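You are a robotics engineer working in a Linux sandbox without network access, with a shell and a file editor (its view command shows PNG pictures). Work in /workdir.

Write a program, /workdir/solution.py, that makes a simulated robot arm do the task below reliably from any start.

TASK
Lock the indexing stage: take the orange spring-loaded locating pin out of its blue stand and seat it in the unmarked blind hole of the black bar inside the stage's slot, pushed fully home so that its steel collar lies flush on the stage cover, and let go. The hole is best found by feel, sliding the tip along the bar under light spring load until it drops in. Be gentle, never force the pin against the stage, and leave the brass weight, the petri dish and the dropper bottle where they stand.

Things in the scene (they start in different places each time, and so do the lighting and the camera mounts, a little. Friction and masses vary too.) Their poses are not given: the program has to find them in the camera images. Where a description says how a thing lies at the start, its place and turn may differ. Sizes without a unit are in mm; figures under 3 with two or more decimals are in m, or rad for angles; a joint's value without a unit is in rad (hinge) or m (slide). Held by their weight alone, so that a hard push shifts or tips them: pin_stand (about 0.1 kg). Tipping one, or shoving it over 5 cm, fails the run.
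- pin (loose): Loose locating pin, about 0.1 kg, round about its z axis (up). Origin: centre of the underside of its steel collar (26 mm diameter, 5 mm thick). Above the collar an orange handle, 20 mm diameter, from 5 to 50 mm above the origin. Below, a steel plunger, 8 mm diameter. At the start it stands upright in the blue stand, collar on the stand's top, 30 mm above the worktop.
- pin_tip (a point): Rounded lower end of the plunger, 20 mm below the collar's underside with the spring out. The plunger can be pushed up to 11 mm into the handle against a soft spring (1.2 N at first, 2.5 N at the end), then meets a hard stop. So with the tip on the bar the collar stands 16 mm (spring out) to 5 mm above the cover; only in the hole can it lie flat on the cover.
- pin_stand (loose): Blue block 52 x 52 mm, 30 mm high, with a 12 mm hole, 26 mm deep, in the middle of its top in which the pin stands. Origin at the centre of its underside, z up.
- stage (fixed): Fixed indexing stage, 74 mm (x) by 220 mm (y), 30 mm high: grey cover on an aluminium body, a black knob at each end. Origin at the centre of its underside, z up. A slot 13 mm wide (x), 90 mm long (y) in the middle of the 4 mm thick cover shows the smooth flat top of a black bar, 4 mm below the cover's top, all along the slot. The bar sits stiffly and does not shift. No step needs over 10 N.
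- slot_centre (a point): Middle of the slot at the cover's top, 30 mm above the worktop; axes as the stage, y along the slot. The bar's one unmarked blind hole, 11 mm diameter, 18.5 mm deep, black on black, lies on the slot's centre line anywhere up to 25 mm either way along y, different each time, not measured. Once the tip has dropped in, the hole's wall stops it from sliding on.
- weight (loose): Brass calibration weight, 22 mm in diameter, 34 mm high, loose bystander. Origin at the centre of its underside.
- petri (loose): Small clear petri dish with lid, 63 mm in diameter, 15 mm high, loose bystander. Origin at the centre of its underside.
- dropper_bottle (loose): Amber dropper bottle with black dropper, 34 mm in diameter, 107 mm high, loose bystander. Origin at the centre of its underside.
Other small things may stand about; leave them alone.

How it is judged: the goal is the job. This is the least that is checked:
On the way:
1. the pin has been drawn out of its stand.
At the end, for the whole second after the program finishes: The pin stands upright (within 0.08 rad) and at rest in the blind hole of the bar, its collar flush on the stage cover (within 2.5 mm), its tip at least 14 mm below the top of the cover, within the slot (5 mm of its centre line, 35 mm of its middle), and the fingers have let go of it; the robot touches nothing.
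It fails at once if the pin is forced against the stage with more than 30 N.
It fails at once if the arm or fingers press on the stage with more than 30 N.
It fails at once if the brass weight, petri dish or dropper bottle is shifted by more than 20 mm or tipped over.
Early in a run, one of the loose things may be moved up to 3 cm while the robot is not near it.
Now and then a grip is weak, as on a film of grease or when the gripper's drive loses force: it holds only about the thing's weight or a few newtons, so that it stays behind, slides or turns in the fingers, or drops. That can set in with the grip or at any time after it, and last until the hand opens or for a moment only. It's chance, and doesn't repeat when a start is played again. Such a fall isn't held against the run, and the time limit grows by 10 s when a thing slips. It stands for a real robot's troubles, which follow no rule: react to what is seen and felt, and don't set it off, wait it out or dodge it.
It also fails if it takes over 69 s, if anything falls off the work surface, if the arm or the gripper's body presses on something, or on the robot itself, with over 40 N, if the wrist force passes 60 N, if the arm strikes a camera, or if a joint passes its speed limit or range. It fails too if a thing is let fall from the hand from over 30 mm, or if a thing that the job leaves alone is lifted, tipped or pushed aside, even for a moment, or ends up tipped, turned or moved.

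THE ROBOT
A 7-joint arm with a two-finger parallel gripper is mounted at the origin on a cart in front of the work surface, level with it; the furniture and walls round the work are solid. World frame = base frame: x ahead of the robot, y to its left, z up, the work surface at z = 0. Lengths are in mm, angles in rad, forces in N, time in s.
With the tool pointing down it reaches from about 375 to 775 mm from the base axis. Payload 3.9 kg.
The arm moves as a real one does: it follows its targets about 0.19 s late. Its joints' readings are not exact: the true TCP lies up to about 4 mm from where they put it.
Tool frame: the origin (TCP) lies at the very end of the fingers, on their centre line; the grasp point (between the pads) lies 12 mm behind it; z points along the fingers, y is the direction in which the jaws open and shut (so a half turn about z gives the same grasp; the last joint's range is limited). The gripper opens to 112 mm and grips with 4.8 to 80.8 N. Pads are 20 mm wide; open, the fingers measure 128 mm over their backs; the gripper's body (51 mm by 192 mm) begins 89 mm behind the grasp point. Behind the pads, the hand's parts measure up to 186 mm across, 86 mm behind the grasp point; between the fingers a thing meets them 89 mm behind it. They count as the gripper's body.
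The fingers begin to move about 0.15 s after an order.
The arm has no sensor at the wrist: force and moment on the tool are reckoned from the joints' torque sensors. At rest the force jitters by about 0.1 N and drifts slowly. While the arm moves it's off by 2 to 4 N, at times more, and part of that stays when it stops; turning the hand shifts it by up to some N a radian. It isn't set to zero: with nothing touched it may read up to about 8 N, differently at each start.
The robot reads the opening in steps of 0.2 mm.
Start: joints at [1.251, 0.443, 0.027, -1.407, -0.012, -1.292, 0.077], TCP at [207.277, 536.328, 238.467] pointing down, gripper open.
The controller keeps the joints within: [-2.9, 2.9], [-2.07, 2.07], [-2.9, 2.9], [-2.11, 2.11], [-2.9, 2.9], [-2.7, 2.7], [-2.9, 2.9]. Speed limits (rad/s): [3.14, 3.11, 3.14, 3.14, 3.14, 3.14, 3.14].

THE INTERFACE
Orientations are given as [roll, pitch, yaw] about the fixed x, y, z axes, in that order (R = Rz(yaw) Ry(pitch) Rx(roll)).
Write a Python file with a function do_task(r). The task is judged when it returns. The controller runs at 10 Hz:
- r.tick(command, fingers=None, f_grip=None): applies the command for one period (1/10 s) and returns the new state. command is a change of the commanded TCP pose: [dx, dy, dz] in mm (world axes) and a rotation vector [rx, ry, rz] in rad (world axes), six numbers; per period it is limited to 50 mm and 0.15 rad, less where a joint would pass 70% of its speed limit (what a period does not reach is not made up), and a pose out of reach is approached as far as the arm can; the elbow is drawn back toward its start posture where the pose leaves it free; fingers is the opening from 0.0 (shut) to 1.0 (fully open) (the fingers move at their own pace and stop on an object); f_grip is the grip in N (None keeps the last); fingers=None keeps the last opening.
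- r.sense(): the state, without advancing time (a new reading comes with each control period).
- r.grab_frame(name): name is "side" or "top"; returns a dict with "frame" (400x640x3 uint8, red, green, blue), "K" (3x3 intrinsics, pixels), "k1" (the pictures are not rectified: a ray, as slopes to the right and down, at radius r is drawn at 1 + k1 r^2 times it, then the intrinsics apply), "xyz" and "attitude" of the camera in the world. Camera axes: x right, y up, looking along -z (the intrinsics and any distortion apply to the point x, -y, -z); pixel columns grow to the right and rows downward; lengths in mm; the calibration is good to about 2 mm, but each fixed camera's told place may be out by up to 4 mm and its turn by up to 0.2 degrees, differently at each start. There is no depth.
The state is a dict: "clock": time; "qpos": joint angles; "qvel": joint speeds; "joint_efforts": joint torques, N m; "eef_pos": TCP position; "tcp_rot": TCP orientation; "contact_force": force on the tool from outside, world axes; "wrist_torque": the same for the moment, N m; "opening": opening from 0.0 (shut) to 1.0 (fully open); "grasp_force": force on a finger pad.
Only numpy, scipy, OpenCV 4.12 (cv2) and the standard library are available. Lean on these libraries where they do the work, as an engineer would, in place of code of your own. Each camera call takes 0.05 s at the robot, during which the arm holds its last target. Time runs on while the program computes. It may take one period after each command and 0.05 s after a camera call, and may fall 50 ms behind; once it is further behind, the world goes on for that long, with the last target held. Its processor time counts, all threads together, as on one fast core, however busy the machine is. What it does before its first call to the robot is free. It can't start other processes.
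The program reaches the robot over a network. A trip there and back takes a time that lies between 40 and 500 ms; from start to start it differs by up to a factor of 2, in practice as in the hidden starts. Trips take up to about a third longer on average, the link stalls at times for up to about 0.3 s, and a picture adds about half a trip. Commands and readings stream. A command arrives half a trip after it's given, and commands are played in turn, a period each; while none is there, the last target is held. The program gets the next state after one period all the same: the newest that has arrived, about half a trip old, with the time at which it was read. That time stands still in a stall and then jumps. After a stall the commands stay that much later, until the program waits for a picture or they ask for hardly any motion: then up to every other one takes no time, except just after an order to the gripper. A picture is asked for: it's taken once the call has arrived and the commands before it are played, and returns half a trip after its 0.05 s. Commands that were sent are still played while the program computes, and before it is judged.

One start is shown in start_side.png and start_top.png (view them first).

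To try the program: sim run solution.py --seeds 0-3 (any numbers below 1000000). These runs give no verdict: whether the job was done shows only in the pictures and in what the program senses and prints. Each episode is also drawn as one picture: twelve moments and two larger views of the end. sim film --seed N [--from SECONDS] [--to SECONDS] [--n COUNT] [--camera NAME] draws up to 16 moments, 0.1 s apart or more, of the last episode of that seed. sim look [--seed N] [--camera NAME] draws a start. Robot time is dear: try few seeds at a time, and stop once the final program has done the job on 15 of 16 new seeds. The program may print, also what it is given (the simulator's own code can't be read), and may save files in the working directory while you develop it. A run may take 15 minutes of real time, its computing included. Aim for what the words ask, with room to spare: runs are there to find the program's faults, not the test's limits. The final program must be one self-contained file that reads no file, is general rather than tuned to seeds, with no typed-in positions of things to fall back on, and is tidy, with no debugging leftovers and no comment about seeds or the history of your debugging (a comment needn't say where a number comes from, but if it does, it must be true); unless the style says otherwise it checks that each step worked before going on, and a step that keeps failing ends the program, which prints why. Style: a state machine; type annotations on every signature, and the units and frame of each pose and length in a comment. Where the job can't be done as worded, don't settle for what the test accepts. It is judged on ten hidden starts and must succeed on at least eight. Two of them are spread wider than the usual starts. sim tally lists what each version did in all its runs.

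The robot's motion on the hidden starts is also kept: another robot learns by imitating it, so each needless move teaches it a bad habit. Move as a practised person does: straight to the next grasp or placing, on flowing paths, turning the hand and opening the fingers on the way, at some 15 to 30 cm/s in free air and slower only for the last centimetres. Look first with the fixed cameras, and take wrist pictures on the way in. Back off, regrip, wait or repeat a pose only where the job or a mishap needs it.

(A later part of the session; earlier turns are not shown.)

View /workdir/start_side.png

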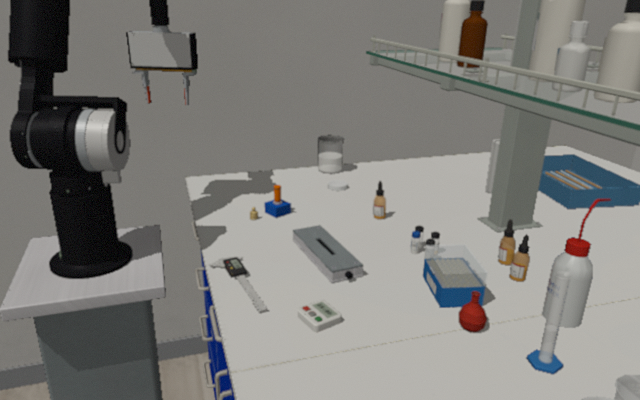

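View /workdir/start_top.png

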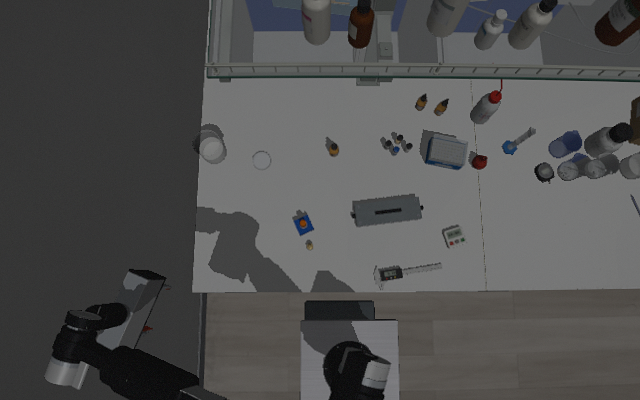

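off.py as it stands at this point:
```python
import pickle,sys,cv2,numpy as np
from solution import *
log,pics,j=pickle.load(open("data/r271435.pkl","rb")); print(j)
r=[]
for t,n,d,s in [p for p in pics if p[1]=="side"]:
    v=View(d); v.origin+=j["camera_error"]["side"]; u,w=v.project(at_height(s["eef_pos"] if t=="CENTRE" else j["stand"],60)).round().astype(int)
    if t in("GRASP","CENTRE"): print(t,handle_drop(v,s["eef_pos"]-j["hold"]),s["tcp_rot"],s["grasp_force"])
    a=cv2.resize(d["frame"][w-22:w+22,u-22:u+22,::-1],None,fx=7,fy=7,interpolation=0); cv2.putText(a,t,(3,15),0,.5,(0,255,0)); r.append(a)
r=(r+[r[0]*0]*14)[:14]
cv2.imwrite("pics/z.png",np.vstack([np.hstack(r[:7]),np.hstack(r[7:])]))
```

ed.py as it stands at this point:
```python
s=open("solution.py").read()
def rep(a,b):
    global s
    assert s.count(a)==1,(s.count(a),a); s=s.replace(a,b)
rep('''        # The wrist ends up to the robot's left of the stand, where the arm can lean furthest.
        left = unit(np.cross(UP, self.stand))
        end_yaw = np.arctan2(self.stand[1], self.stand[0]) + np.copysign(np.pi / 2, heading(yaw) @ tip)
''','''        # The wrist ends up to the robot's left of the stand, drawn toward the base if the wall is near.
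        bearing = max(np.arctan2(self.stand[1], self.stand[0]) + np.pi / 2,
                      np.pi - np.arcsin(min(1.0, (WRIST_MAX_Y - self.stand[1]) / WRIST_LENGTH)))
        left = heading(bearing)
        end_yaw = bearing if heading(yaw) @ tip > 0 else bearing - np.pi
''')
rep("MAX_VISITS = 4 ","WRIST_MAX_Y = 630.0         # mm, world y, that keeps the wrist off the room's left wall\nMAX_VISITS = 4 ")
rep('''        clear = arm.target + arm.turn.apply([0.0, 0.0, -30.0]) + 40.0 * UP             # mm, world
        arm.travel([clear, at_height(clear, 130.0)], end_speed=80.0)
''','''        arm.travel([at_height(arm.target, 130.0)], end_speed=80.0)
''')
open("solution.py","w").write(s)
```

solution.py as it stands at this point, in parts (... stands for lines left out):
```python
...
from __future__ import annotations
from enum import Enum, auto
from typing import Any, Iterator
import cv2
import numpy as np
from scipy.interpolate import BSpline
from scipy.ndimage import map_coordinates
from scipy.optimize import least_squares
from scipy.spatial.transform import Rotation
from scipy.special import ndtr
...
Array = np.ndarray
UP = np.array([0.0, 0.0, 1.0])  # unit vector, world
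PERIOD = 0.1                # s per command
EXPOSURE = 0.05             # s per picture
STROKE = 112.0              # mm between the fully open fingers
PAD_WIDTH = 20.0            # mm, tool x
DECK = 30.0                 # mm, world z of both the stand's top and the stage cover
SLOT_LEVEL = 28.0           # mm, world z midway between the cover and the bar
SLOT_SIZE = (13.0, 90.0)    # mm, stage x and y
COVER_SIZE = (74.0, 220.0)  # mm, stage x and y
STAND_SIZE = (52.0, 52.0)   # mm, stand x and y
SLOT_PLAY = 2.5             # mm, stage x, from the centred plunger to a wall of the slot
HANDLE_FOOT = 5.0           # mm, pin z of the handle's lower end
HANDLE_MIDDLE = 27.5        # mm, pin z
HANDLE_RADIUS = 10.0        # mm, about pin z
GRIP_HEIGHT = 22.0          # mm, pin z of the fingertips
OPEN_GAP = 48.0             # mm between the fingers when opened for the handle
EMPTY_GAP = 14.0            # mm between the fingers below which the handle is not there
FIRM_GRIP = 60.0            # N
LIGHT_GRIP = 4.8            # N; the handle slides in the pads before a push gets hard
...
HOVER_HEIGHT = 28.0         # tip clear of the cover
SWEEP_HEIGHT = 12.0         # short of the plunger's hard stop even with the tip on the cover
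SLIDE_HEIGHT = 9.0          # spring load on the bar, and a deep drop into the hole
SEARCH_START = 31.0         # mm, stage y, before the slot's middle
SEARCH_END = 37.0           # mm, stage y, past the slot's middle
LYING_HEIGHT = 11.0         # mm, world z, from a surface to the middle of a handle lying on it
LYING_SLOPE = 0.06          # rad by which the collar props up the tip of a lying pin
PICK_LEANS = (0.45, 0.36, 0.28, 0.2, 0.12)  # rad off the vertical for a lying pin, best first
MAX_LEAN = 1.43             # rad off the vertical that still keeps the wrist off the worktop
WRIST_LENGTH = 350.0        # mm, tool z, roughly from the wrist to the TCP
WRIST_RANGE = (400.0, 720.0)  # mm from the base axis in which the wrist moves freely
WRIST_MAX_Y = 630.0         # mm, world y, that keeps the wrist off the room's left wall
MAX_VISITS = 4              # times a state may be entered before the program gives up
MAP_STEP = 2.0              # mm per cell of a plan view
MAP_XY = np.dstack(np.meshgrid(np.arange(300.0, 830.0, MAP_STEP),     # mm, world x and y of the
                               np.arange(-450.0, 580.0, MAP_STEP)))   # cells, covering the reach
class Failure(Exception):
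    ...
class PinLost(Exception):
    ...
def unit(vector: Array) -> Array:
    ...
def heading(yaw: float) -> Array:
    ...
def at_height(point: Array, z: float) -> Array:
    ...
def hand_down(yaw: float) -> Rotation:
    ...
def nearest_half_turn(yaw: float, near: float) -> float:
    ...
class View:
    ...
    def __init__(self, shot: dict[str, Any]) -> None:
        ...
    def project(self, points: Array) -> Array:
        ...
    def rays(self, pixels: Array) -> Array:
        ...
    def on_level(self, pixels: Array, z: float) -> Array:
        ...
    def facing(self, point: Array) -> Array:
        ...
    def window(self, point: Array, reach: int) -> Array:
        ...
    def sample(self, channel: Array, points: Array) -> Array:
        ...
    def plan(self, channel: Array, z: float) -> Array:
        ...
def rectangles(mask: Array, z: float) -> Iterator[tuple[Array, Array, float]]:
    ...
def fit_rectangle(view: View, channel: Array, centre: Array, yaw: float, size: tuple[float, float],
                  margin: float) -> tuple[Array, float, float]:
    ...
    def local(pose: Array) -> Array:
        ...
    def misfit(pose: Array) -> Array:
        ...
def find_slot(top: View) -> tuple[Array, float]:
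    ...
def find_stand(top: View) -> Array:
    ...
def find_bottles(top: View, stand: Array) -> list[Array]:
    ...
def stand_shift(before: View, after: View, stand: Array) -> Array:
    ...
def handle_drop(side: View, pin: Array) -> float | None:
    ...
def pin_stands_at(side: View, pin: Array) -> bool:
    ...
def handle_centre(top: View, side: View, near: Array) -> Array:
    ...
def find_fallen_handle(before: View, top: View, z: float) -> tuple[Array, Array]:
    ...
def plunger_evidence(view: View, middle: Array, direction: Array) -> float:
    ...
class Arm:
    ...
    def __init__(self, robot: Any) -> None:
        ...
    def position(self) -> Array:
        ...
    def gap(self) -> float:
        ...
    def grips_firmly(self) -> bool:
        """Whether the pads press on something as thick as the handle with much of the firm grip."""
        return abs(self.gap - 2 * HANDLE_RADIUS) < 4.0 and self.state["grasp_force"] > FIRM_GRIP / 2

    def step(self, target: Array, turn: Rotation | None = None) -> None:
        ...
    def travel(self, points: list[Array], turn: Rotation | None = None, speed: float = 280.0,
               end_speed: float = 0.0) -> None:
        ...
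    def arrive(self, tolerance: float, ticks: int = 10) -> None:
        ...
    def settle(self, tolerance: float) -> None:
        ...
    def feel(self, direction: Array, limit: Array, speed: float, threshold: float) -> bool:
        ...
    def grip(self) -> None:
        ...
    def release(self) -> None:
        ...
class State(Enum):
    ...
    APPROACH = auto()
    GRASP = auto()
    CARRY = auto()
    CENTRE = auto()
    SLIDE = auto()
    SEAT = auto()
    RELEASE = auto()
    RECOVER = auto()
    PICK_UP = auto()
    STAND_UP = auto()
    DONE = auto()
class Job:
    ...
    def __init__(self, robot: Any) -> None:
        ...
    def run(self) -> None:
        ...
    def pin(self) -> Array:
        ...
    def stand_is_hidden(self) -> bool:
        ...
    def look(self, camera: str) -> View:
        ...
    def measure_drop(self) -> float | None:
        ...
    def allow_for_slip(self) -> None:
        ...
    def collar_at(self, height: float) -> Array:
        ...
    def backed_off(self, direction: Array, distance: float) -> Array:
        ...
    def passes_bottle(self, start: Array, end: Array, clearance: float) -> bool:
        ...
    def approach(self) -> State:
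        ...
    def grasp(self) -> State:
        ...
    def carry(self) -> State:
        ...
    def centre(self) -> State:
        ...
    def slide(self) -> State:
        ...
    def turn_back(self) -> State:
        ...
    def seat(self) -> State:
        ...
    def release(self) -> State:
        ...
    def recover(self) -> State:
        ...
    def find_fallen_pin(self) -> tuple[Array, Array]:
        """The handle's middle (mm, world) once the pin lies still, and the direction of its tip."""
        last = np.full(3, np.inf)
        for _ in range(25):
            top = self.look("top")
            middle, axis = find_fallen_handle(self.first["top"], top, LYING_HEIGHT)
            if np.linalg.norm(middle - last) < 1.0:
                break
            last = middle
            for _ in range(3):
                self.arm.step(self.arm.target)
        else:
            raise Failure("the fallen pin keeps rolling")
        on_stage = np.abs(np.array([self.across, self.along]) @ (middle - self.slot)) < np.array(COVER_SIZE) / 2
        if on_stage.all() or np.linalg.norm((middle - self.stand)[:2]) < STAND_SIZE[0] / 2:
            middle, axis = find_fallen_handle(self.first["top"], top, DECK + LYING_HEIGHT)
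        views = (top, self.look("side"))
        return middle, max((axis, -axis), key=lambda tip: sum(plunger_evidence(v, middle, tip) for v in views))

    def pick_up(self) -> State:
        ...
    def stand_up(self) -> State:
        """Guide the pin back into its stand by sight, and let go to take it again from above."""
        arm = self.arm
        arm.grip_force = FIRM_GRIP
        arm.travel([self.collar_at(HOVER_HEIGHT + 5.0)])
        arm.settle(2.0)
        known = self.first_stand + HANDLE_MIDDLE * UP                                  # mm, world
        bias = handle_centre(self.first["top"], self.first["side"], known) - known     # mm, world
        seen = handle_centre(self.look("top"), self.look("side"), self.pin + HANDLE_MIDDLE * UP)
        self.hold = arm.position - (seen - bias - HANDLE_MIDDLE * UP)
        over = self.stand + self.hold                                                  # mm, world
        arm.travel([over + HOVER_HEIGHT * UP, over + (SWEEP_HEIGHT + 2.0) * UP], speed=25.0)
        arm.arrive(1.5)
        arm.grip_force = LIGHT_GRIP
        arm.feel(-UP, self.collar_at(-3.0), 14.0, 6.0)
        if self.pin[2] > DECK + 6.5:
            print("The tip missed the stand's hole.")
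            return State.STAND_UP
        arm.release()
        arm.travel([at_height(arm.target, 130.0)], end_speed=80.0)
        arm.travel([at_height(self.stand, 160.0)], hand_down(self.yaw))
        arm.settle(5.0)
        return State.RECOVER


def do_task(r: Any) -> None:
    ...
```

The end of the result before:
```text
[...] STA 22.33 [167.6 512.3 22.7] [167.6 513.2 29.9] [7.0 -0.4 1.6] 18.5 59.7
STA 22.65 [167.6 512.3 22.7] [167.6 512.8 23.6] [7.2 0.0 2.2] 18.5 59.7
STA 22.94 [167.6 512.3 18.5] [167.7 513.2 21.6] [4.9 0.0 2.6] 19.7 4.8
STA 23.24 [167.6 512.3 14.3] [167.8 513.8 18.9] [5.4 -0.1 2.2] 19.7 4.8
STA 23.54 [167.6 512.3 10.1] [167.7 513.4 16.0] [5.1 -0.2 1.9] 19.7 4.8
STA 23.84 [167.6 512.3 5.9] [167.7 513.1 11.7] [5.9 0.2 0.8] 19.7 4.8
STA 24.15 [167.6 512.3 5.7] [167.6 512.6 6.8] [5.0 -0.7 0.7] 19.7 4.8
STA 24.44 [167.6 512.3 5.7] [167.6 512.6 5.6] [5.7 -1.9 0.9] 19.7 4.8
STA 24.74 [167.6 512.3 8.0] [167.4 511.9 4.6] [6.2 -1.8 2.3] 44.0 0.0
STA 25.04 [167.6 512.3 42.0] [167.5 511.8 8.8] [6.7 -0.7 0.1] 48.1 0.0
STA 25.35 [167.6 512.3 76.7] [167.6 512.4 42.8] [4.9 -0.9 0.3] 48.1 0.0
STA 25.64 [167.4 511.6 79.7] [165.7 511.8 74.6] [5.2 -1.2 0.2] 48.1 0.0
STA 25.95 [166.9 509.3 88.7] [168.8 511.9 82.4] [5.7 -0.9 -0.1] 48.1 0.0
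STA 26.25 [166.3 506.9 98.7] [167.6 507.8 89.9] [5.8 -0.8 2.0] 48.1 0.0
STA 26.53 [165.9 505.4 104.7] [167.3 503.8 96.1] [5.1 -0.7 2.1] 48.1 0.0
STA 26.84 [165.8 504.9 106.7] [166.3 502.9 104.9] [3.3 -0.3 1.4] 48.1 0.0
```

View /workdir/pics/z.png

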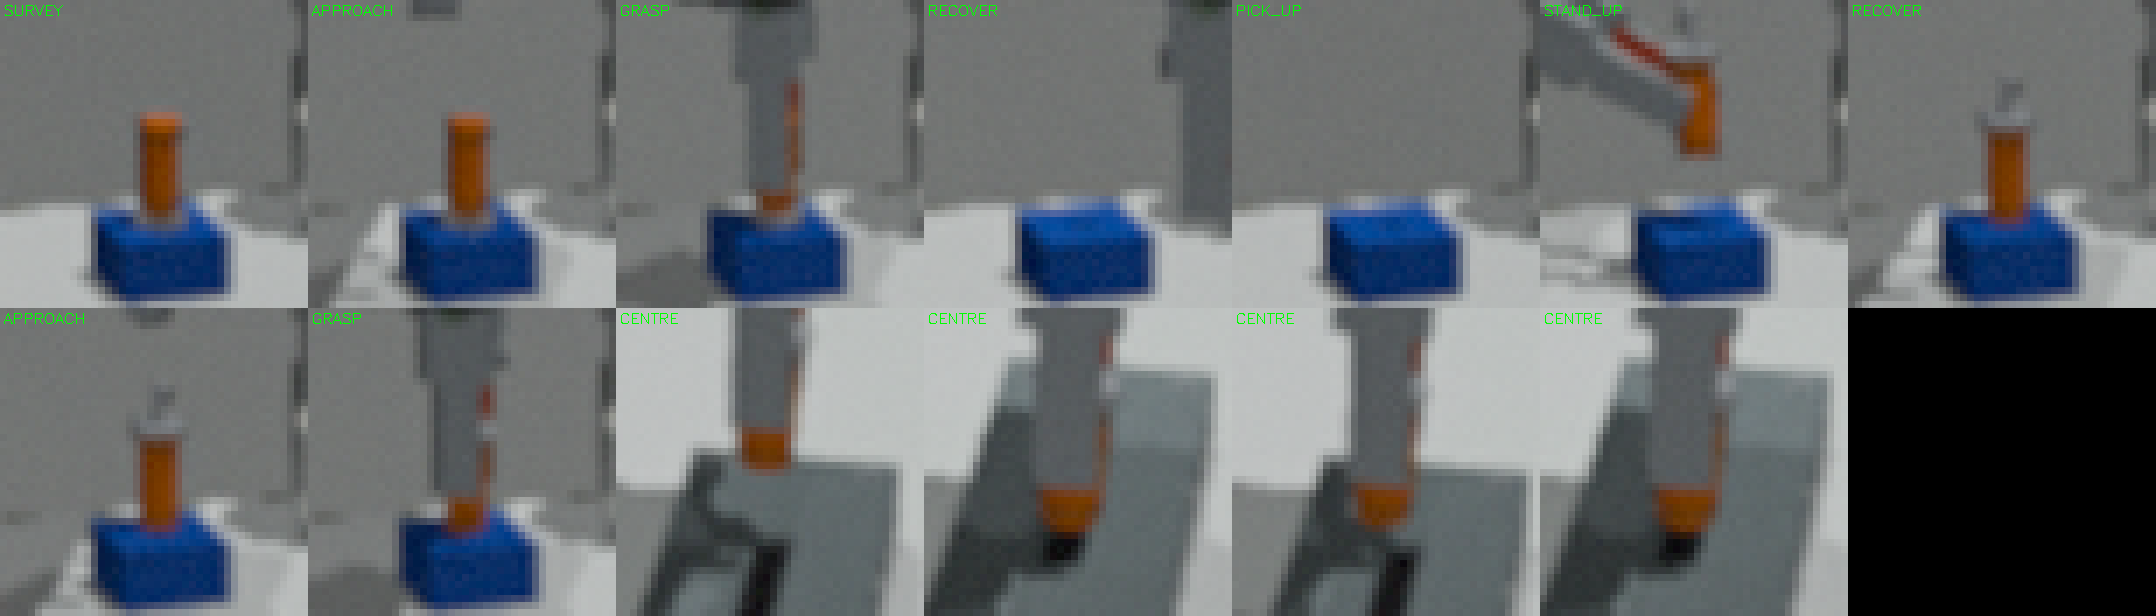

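```bash
cd /workdir; cat > off.py <<'E'
import pickle,sys,cv2,numpy as np
from solution import *
np.set_printoptions(precision=2,suppress=True,linewidth=200)
cols=[];C=[]
for n in (275398,277769,274280,297177,269315,297711,266607,271435):
    log,pics,j=pickle.load(open(f"data/r{n}.pkl","rb"))
    def V(tag,name):
        d=[p for p in pics if p[0]==tag and p[1]==name][-1][2]; v=View(d); v.origin+=j["camera_error"][name]; v.f=d["frame"]; return v
    s=min([s for t,c,s in log if t=="PICK_UP"],key=lambda s:s["eef_pos"][2])
    z=11 if s["eef_pos"][2]<25 else 41
    top,side=V("PICK_UP","top"),V("PICK_UP","side")
    m,a=find_fallen_handle(V("SURVEY","top"),top,z)
    a=a*np.sign(Rotation.from_euler("xyz",s["tcp_rot"]).apply(UP)@a)*(-1 if n==271435 else 1)
    C.append((n,m,a,top,side,V("SURVEY","top"),V("SURVEY","side")))
    if __name__=="__main__": print(n,np.array([[plunger_evidence(v,m,d) for v in(top,side)] for d in(a,-a)]).ravel())
    r=[]
    for v in(top,side):
        u,w=v.project(m).round().astype(int); im=cv2.resize(v.f[w-22:w+22,u-22:u+22,::-1],None,fx=6,fy=6,interpolation=0)
        if v is top: im=cv2.convertScaleAbs(im,alpha=1.5)
        cv2.circle(im,tuple(int(x) for x in (v.project(m+58*a)-[u-22.5,w-22.5])*6),3,(0,255,0),-1); r.append(im)
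    cols.append(np.vstack(r))
cv2.imwrite("pics/z.png",np.hstack(cols))
E
python3 off.py
```

View /workdir/pics/z.png

```text
275398 [0.32 0.19 0.   0.15]
277769 [0.07 0.05 0.   0.  ]
274280 [0.12 0.14 0.02 0.16]
297177 [0.18 0.08 0.05 0.03]
269315 [0.29 0.3  0.01 0.  ]
297711 [0.19 0.05 0.08 0.05]
266607 [0.13 0.08 0.04 0.01]
271435 [0.14 0.19 0.   0.49]
```

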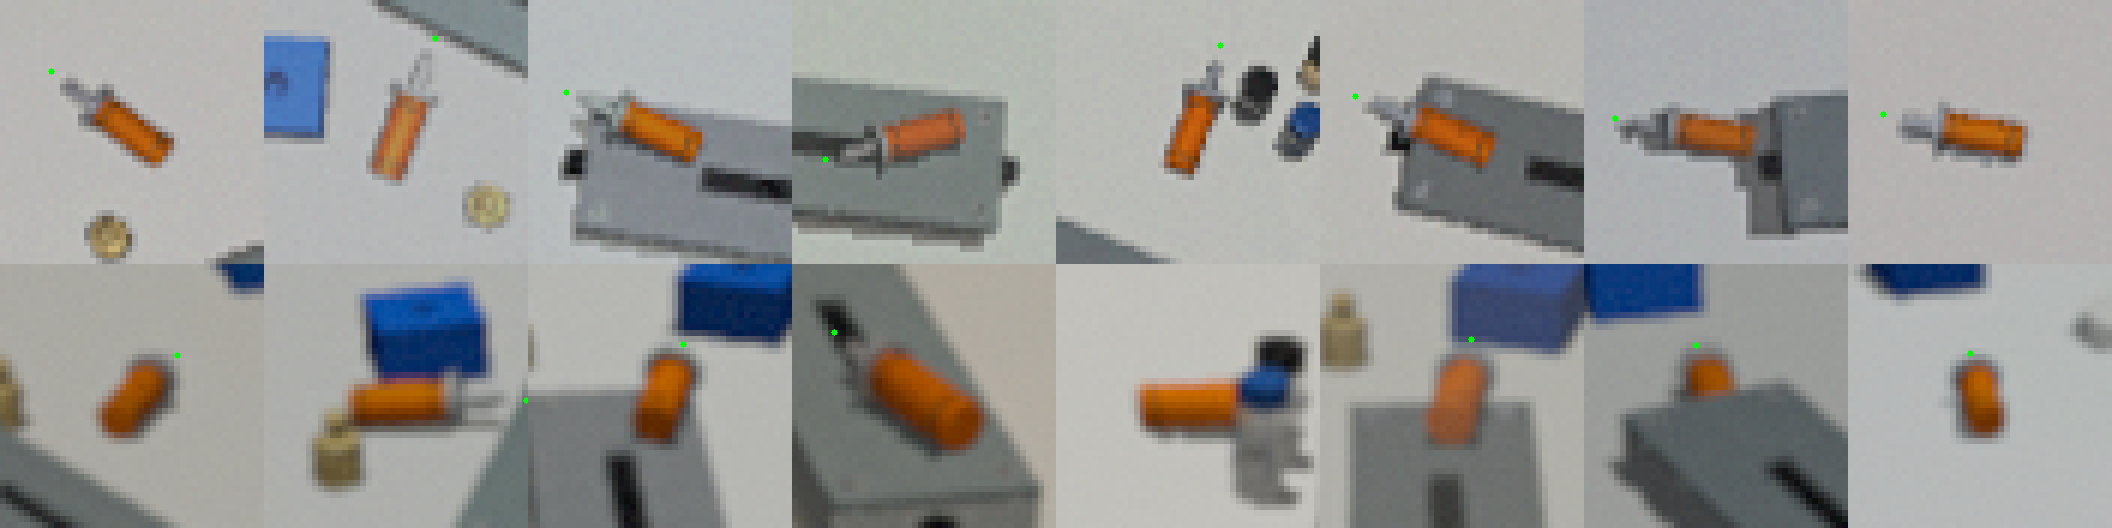

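```bash
cd /workdir; cat > ed.py <<'E'
s=open("solution.py").read()
def rep(a,b):
    global s
    assert s.count(a)==1,(s.count(a),a); s=s.replace(a,b)
rep('''        views = (top, self.look("side"))
''','')
rep("sum(plunger_evidence(v, middle, tip) for v in views))","plunger_evidence(top, middle, tip))")
rep("abs(self.gap - 2 * HANDLE_RADIUS) < 4.0","-4.0 < self.gap - 2 * HANDLE_RADIUS < 1.0")
open("solution.py","w").write(s)
E
python3 ed.py && cat solution.py harness.txt inj_drop.txt > dev_drop.py && sim run dev_drop.py --seeds 28 | tee data/o.txt && grep -q "is seated" data/o.txt && sim run solution.py --seeds 200-215 | grep -v -e drawn -e printed | sed 's/(forces.*limit)//'; sim tally | tail -2; grep -n -i -e dbg -e seed -e "open(" solution.py
python3 -c "
import cv2,glob,numpy as np
L=[cv2.imread(sorted(glob.glob(f'pics/film_*_{s}.png'))[-1])[830:1020,790:1010] for s in range(200,216)]
L=[cv2.resize(a,None,fx=2.2,fy=2.2,interpolation=cv2.INTER_CUBIC) for a in L]
cv2.imwrite('pics/z.png',np.vstack([np.hstack(L[i:i+4]) for i in range(0,16,4)]))"
```

View /workdir/pics/z.png

```text
seed 28: stopped at 25.57 s: the arm or the gripper's body pressed on something with over 40 N (arm wrist1 on wall_y0_c0) (25.57 s, 0.09 s of it while the program computed)
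  peaks (forces smoothed over 0.04 s; joint_speed as a share of its limit): {'wrist_N': 9.41, 'joint_speed': 0.69}
  printed:
    The pin left the fingers during CARRY.
    data/r271435.pkl min grip 0.0
    {'APPROACH': 2, 'GRASP': 2, 'CARRY': 2, 'RECOVER': 3, 'PICK_UP': 4, 'STAND_UP': 10}
seed 28 drawn, picture: /workdir/pics/film_58_28.png
1 run
version 17, dev_drop.py: 1 runs, on seeds 28; peak wrist force 9 N, highest fall 68 mm, largest shift of a thing to be left alone 0 mm
The program as it stands hasn't run.
Traceback (most recent call last):
  File "<string>", line 3, in <module>
    L=[cv2.imread(sorted(glob.glob(f'pics/film_*_{s}.png'))[-1])[830:1020,790:1010] for s in range(200,216)]
                  ~~~~~~~~~~~~~~~~~~~~~~~~~~~~~~~~~~~~~~~~~^^^^
IndexError: list index out of range
```

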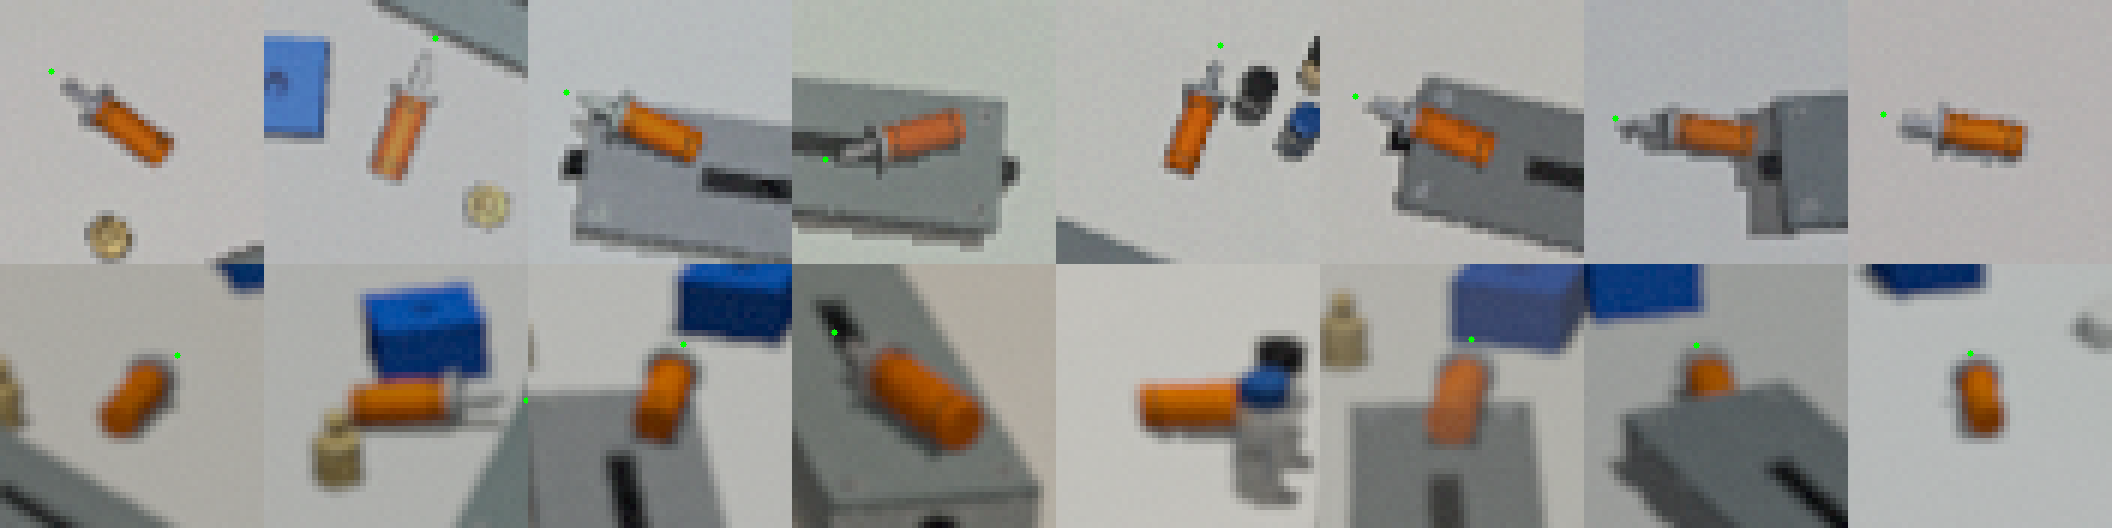

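```bash
cd /workdir; python3 - <<'E'
import pickle,numpy as np
from scipy.spatial.transform import Rotation as R
np.set_printoptions(precision=2,suppress=True,linewidth=200)
W=lambda s:s["eef_pos"]-R.from_euler("xyz",s["tcp_rot"]).apply([0,0,350])
l,p,j=pickle.load(open('data/r271435.pkl','rb'))
for t,c,s in l[-24::2]+l[-1:]: print(t,W(s).round(),s["tcp_rot"],s["qpos"])
for n in (275398,277769,274280,297177,269315,297711,266607): print(n,max(W(s)[1] for t,c,s in pickle.load(open(f'data/r{n}.pkl','rb'))[0]))
E
```

```text
STAND_UP [344. 608. 186.] [3.13 1.19 2.42] [ 1.26  1.25 -0.35 -1.25 -0.87 -1.21 -0.78]
STAND_UP [344. 608. 185.] [3.13 1.18 2.42] [ 1.26  1.26 -0.35 -1.24 -0.87 -1.21 -0.78]
STAND_UP [344. 608. 184.] [3.14 1.18 2.42] [ 1.26  1.26 -0.35 -1.24 -0.86 -1.21 -0.78]
STAND_UP [343. 608. 184.] [3.14 1.18 2.43] [ 1.26  1.26 -0.36 -1.24 -0.86 -1.21 -0.79]
STAND_UP [343. 609. 193.] [-3.14  1.18  2.44] [ 1.26  1.25 -0.36 -1.25 -0.86 -1.21 -0.8 ]
STAND_UP [344. 609. 227.] [3.14 1.18 2.43] [ 1.27  1.19 -0.37 -1.26 -0.86 -1.22 -0.84]
STAND_UP [344. 609. 255.] [3.13 1.18 2.42] [ 1.27  1.15 -0.38 -1.26 -0.86 -1.24 -0.87]
STAND_UP [344. 610. 263.] [3.12 1.18 2.4 ] [ 1.27  1.14 -0.38 -1.26 -0.85 -1.26 -0.87]
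STAND_UP [351. 619. 272.] [3.02 1.17 2.26] [ 1.26  1.15 -0.38 -1.21 -0.82 -1.3  -0.86]
STAND_UP [367. 632. 276.] [2.88 1.15 2.05] [ 1.24  1.18 -0.37 -1.12 -0.78 -1.37 -0.83]
STAND_UP [389. 647. 285.] [2.73 1.1  1.79] [ 1.2   1.21 -0.35 -1.   -0.72 -1.47 -0.78]
STAND_UP [418. 662. 298.] [2.6  1.02 1.53] [ 1.15  1.25 -0.33 -0.84 -0.67 -1.6  -0.71]
STAND_UP [435. 669. 307.] [2.55 0.97 1.41] [ 1.12  1.28 -0.32 -0.75 -0.64 -1.67 -0.67]
275398 645.78059793588
277769 544.5130303726996
274280 536.756229730025
297177 542.6144157868895
269315 594.4377796211246
297711 536.4943764862463
266607 536.4701056201945
```

```bash
cd /workdir; cat > ed.py <<'E'
s=open("solution.py").read()
a='''        arm.travel([at_height(self.stand, 160.0)], hand_down(self.yaw))
'''
assert s.count(a)==1
s=s.replace(a,'''        # Straighten the hand before turning it: doing both at once swings the wrist toward the wall.
        for yaw in (arm.turn.as_euler("xyz")[2], np.arctan2(self.stand[1], self.stand[0])):
            arm.travel([at_height(self.stand, 150.0)], hand_down(yaw))
''')
open("solution.py","w").write(s)
E
python3 ed.py && cat solution.py harness.txt inj_drop.txt > dev_drop.py && sim run dev_drop.py --seeds 28 | tee data/o.txt && grep -q "is seated" data/o.txt && sim run solution.py --seeds 200-215 | grep -v -e drawn -e printed | sed 's/(forces.*limit)//'; sim tally | tail -2; grep -n -i -e dbg -e seed -e "open(" solution.py
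python3 -c "
import cv2,glob,numpy as np
L=[cv2.imread(sorted(glob.glob(f'pics/film_*_{s}.png'))[-1])[830:1020,790:1010] for s in range(200,216)]
L=[cv2.resize(a,None,fx=2.2,fy=2.2,interpolation=cv2.INTER_CUBIC) for a in L]
cv2.imwrite('pics/z.png',np.vstack([np.hstack(L[i:i+4]) for i in range(0,16,4)]))"
```

View /workdir/pics/z.png

```text
seed 28: ran (45.53 s, 0.08 s of it while the program computed)
  peaks (forces smoothed over 0.04 s; joint_speed as a share of its limit): {'wrist_N': 10.52, 'joint_speed': 0.69}
  printed:
    The pin left the fingers during CARRY.
    The grip is too weak to feel the wall; using the centre line as seen.
    The pin is seated.
    data/r271435.pkl min grip 0.0
    {'APPROACH': 2, 'GRASP': 2, 'CARRY': 3, 'RECOVER': 3, 'PICK_UP': 4, 'STAND_UP': 10, 'CENTRE': 2, 'SLIDE': 7, 'SEAT': 9, 'RELEASE': 9}
seed 28 drawn, picture: /workdir/pics/film_59_28.png
1 run
seed 200: ran (15.77 s)
  peaks : {'wrist_N': 9.03, 'joint_speed': 0.17}
    The pin has slid 3 mm in the fingers.
    The pin is seated.
seed 201: ran (16.45 s)
  peaks : {'wrist_N': 9.68, 'joint_speed': 0.17}
    The pin is seated.
seed 202: ran (17.66 s)
  peaks : {'wrist_N': 10.26, 'joint_speed': 0.18}
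    The pin is seated.
seed 203: ran (18.87 s)
  peaks : {'wrist_N': 9.54, 'joint_speed': 0.14}
    The pin is seated.
seed 204: ran (19.4 s)
  peaks : {'wrist_N': 10.16, 'joint_speed': 0.17}
    The pin is seated.
seed 205: ran (18.41 s)
  peaks : {'wrist_N': 11.21, 'joint_speed': 0.19}
    The pin is seated.
seed 206: ran (14.79 s)
  peaks : {'wrist_N': 10.28, 'joint_speed': 0.16}
    The pin is seated.
seed 207: ran (15.28 s)
  peaks : {'wrist_N': 9.53, 'joint_speed': 0.15}
    The pin is seated.
seed 208: ran (15.49 s)
  peaks : {'wrist_N': 10.17, 'joint_speed': 0.15}
    The pin is seated.
seed 209: ran (19.76 s)
  peaks : {'wrist_N': 9.39, 'joint_speed': 0.2}
    The pin is seated.
seed 210: ran (57.55 s)
  peaks : {'wrist_N': 11.46, 'joint_speed': 0.43}
    The pin has slid 8 mm in the fingers.
    The grip is too weak to feel the wall; using the centre line as seen.
    The tip found no hole on this pass.
    The grip is too weak to feel the wall; using the centre line as seen.
    The stand has moved by 12 mm.
    The pin is seated.
seed 211: ran (17.33 s)
  peaks : {'wrist_N': 8.98, 'joint_speed': 0.18}
    The pin is seated.
seed 212: ran (18.63 s)
  peaks : {'wrist_N': 8.94, 'joint_speed': 0.19}
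    The pin is seated.
seed 213: ran (17.56 s)
  peaks : {'wrist_N': 9.98, 'joint_speed': 0.18}
    The pin is seated.
seed 214: ran (16.72 s)
  peaks : {'wrist_N': 8.95, 'joint_speed': 0.14}
    The pin is seated.
seed 215: ran (17.18 s)
  peaks : {'wrist_N': 10.51, 'joint_speed': 0.16}
    The pin is seated.
16 run
version 18, dev_drop.py: 1 runs, on seeds 28; peak wrist force 10 N, highest fall 68 mm, largest shift of a thing to be left alone 0 mm
version 19, solution.py as it stands: 16 runs, on seeds 200-215; peak wrist force 12 N, highest fall 26 mm, largest shift of a thing to be left alone 0 mm
```

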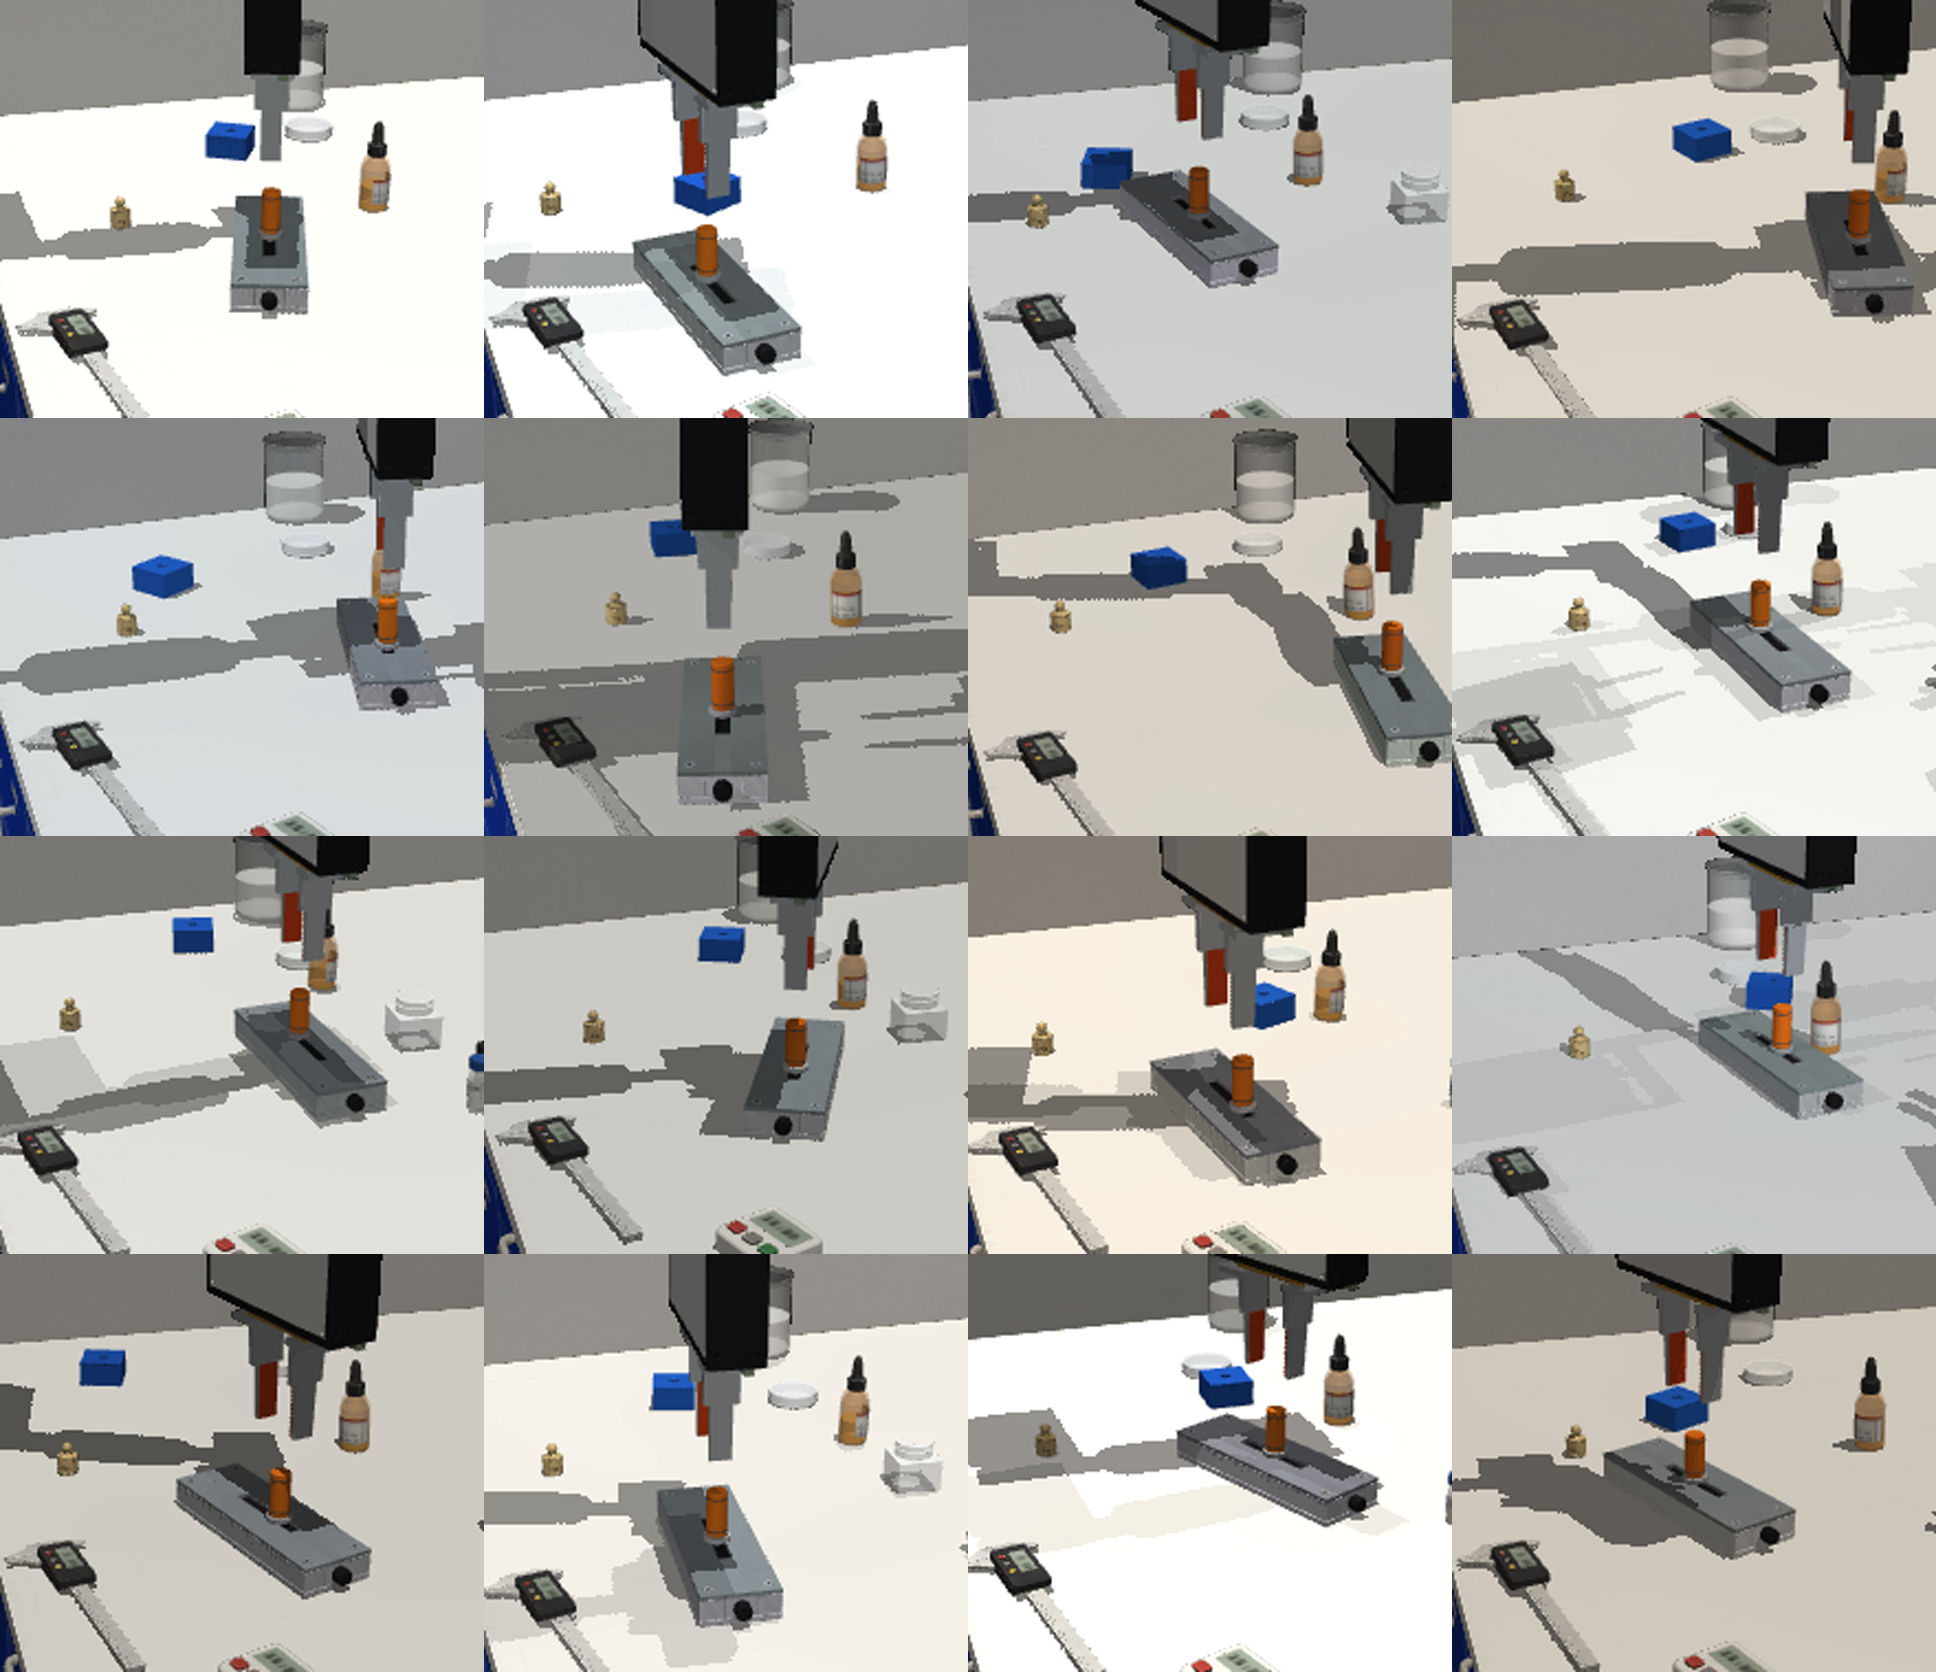

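```bash
cd /workdir; f=$(sim film --seed 210 --from 14 --to 46 --n 16 | grep -o '/workdir/pics/[^ ]*png'); cp $f pics/z.png; mkdir -p dev; mv dev*.py inj_*.txt harness.txt ed.py off.py pl.py z.py mont.py cap.py probe.py lib0.py data dev/; ls
```

View /workdir/pics/z.png

```text
dev
pics
solution.py
start_side.png
start_top.png
```

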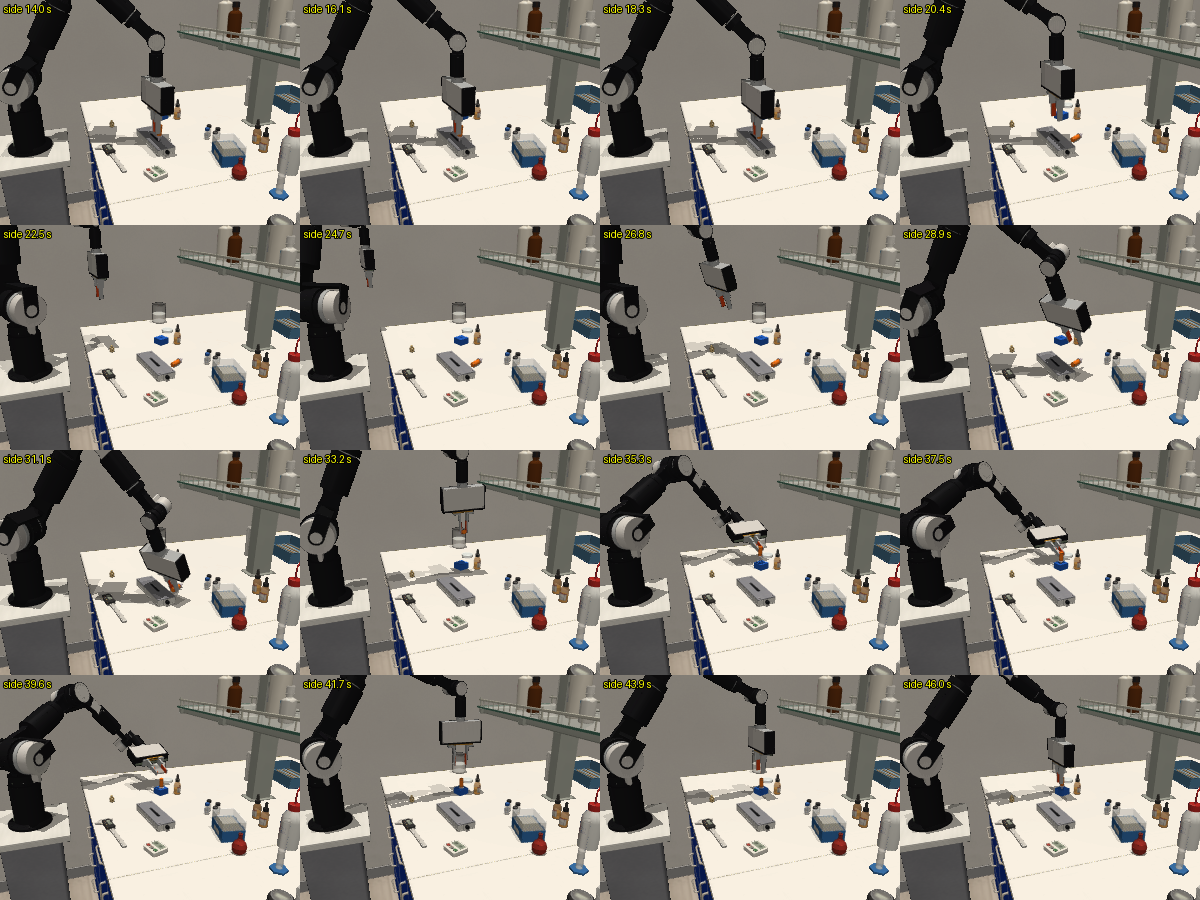

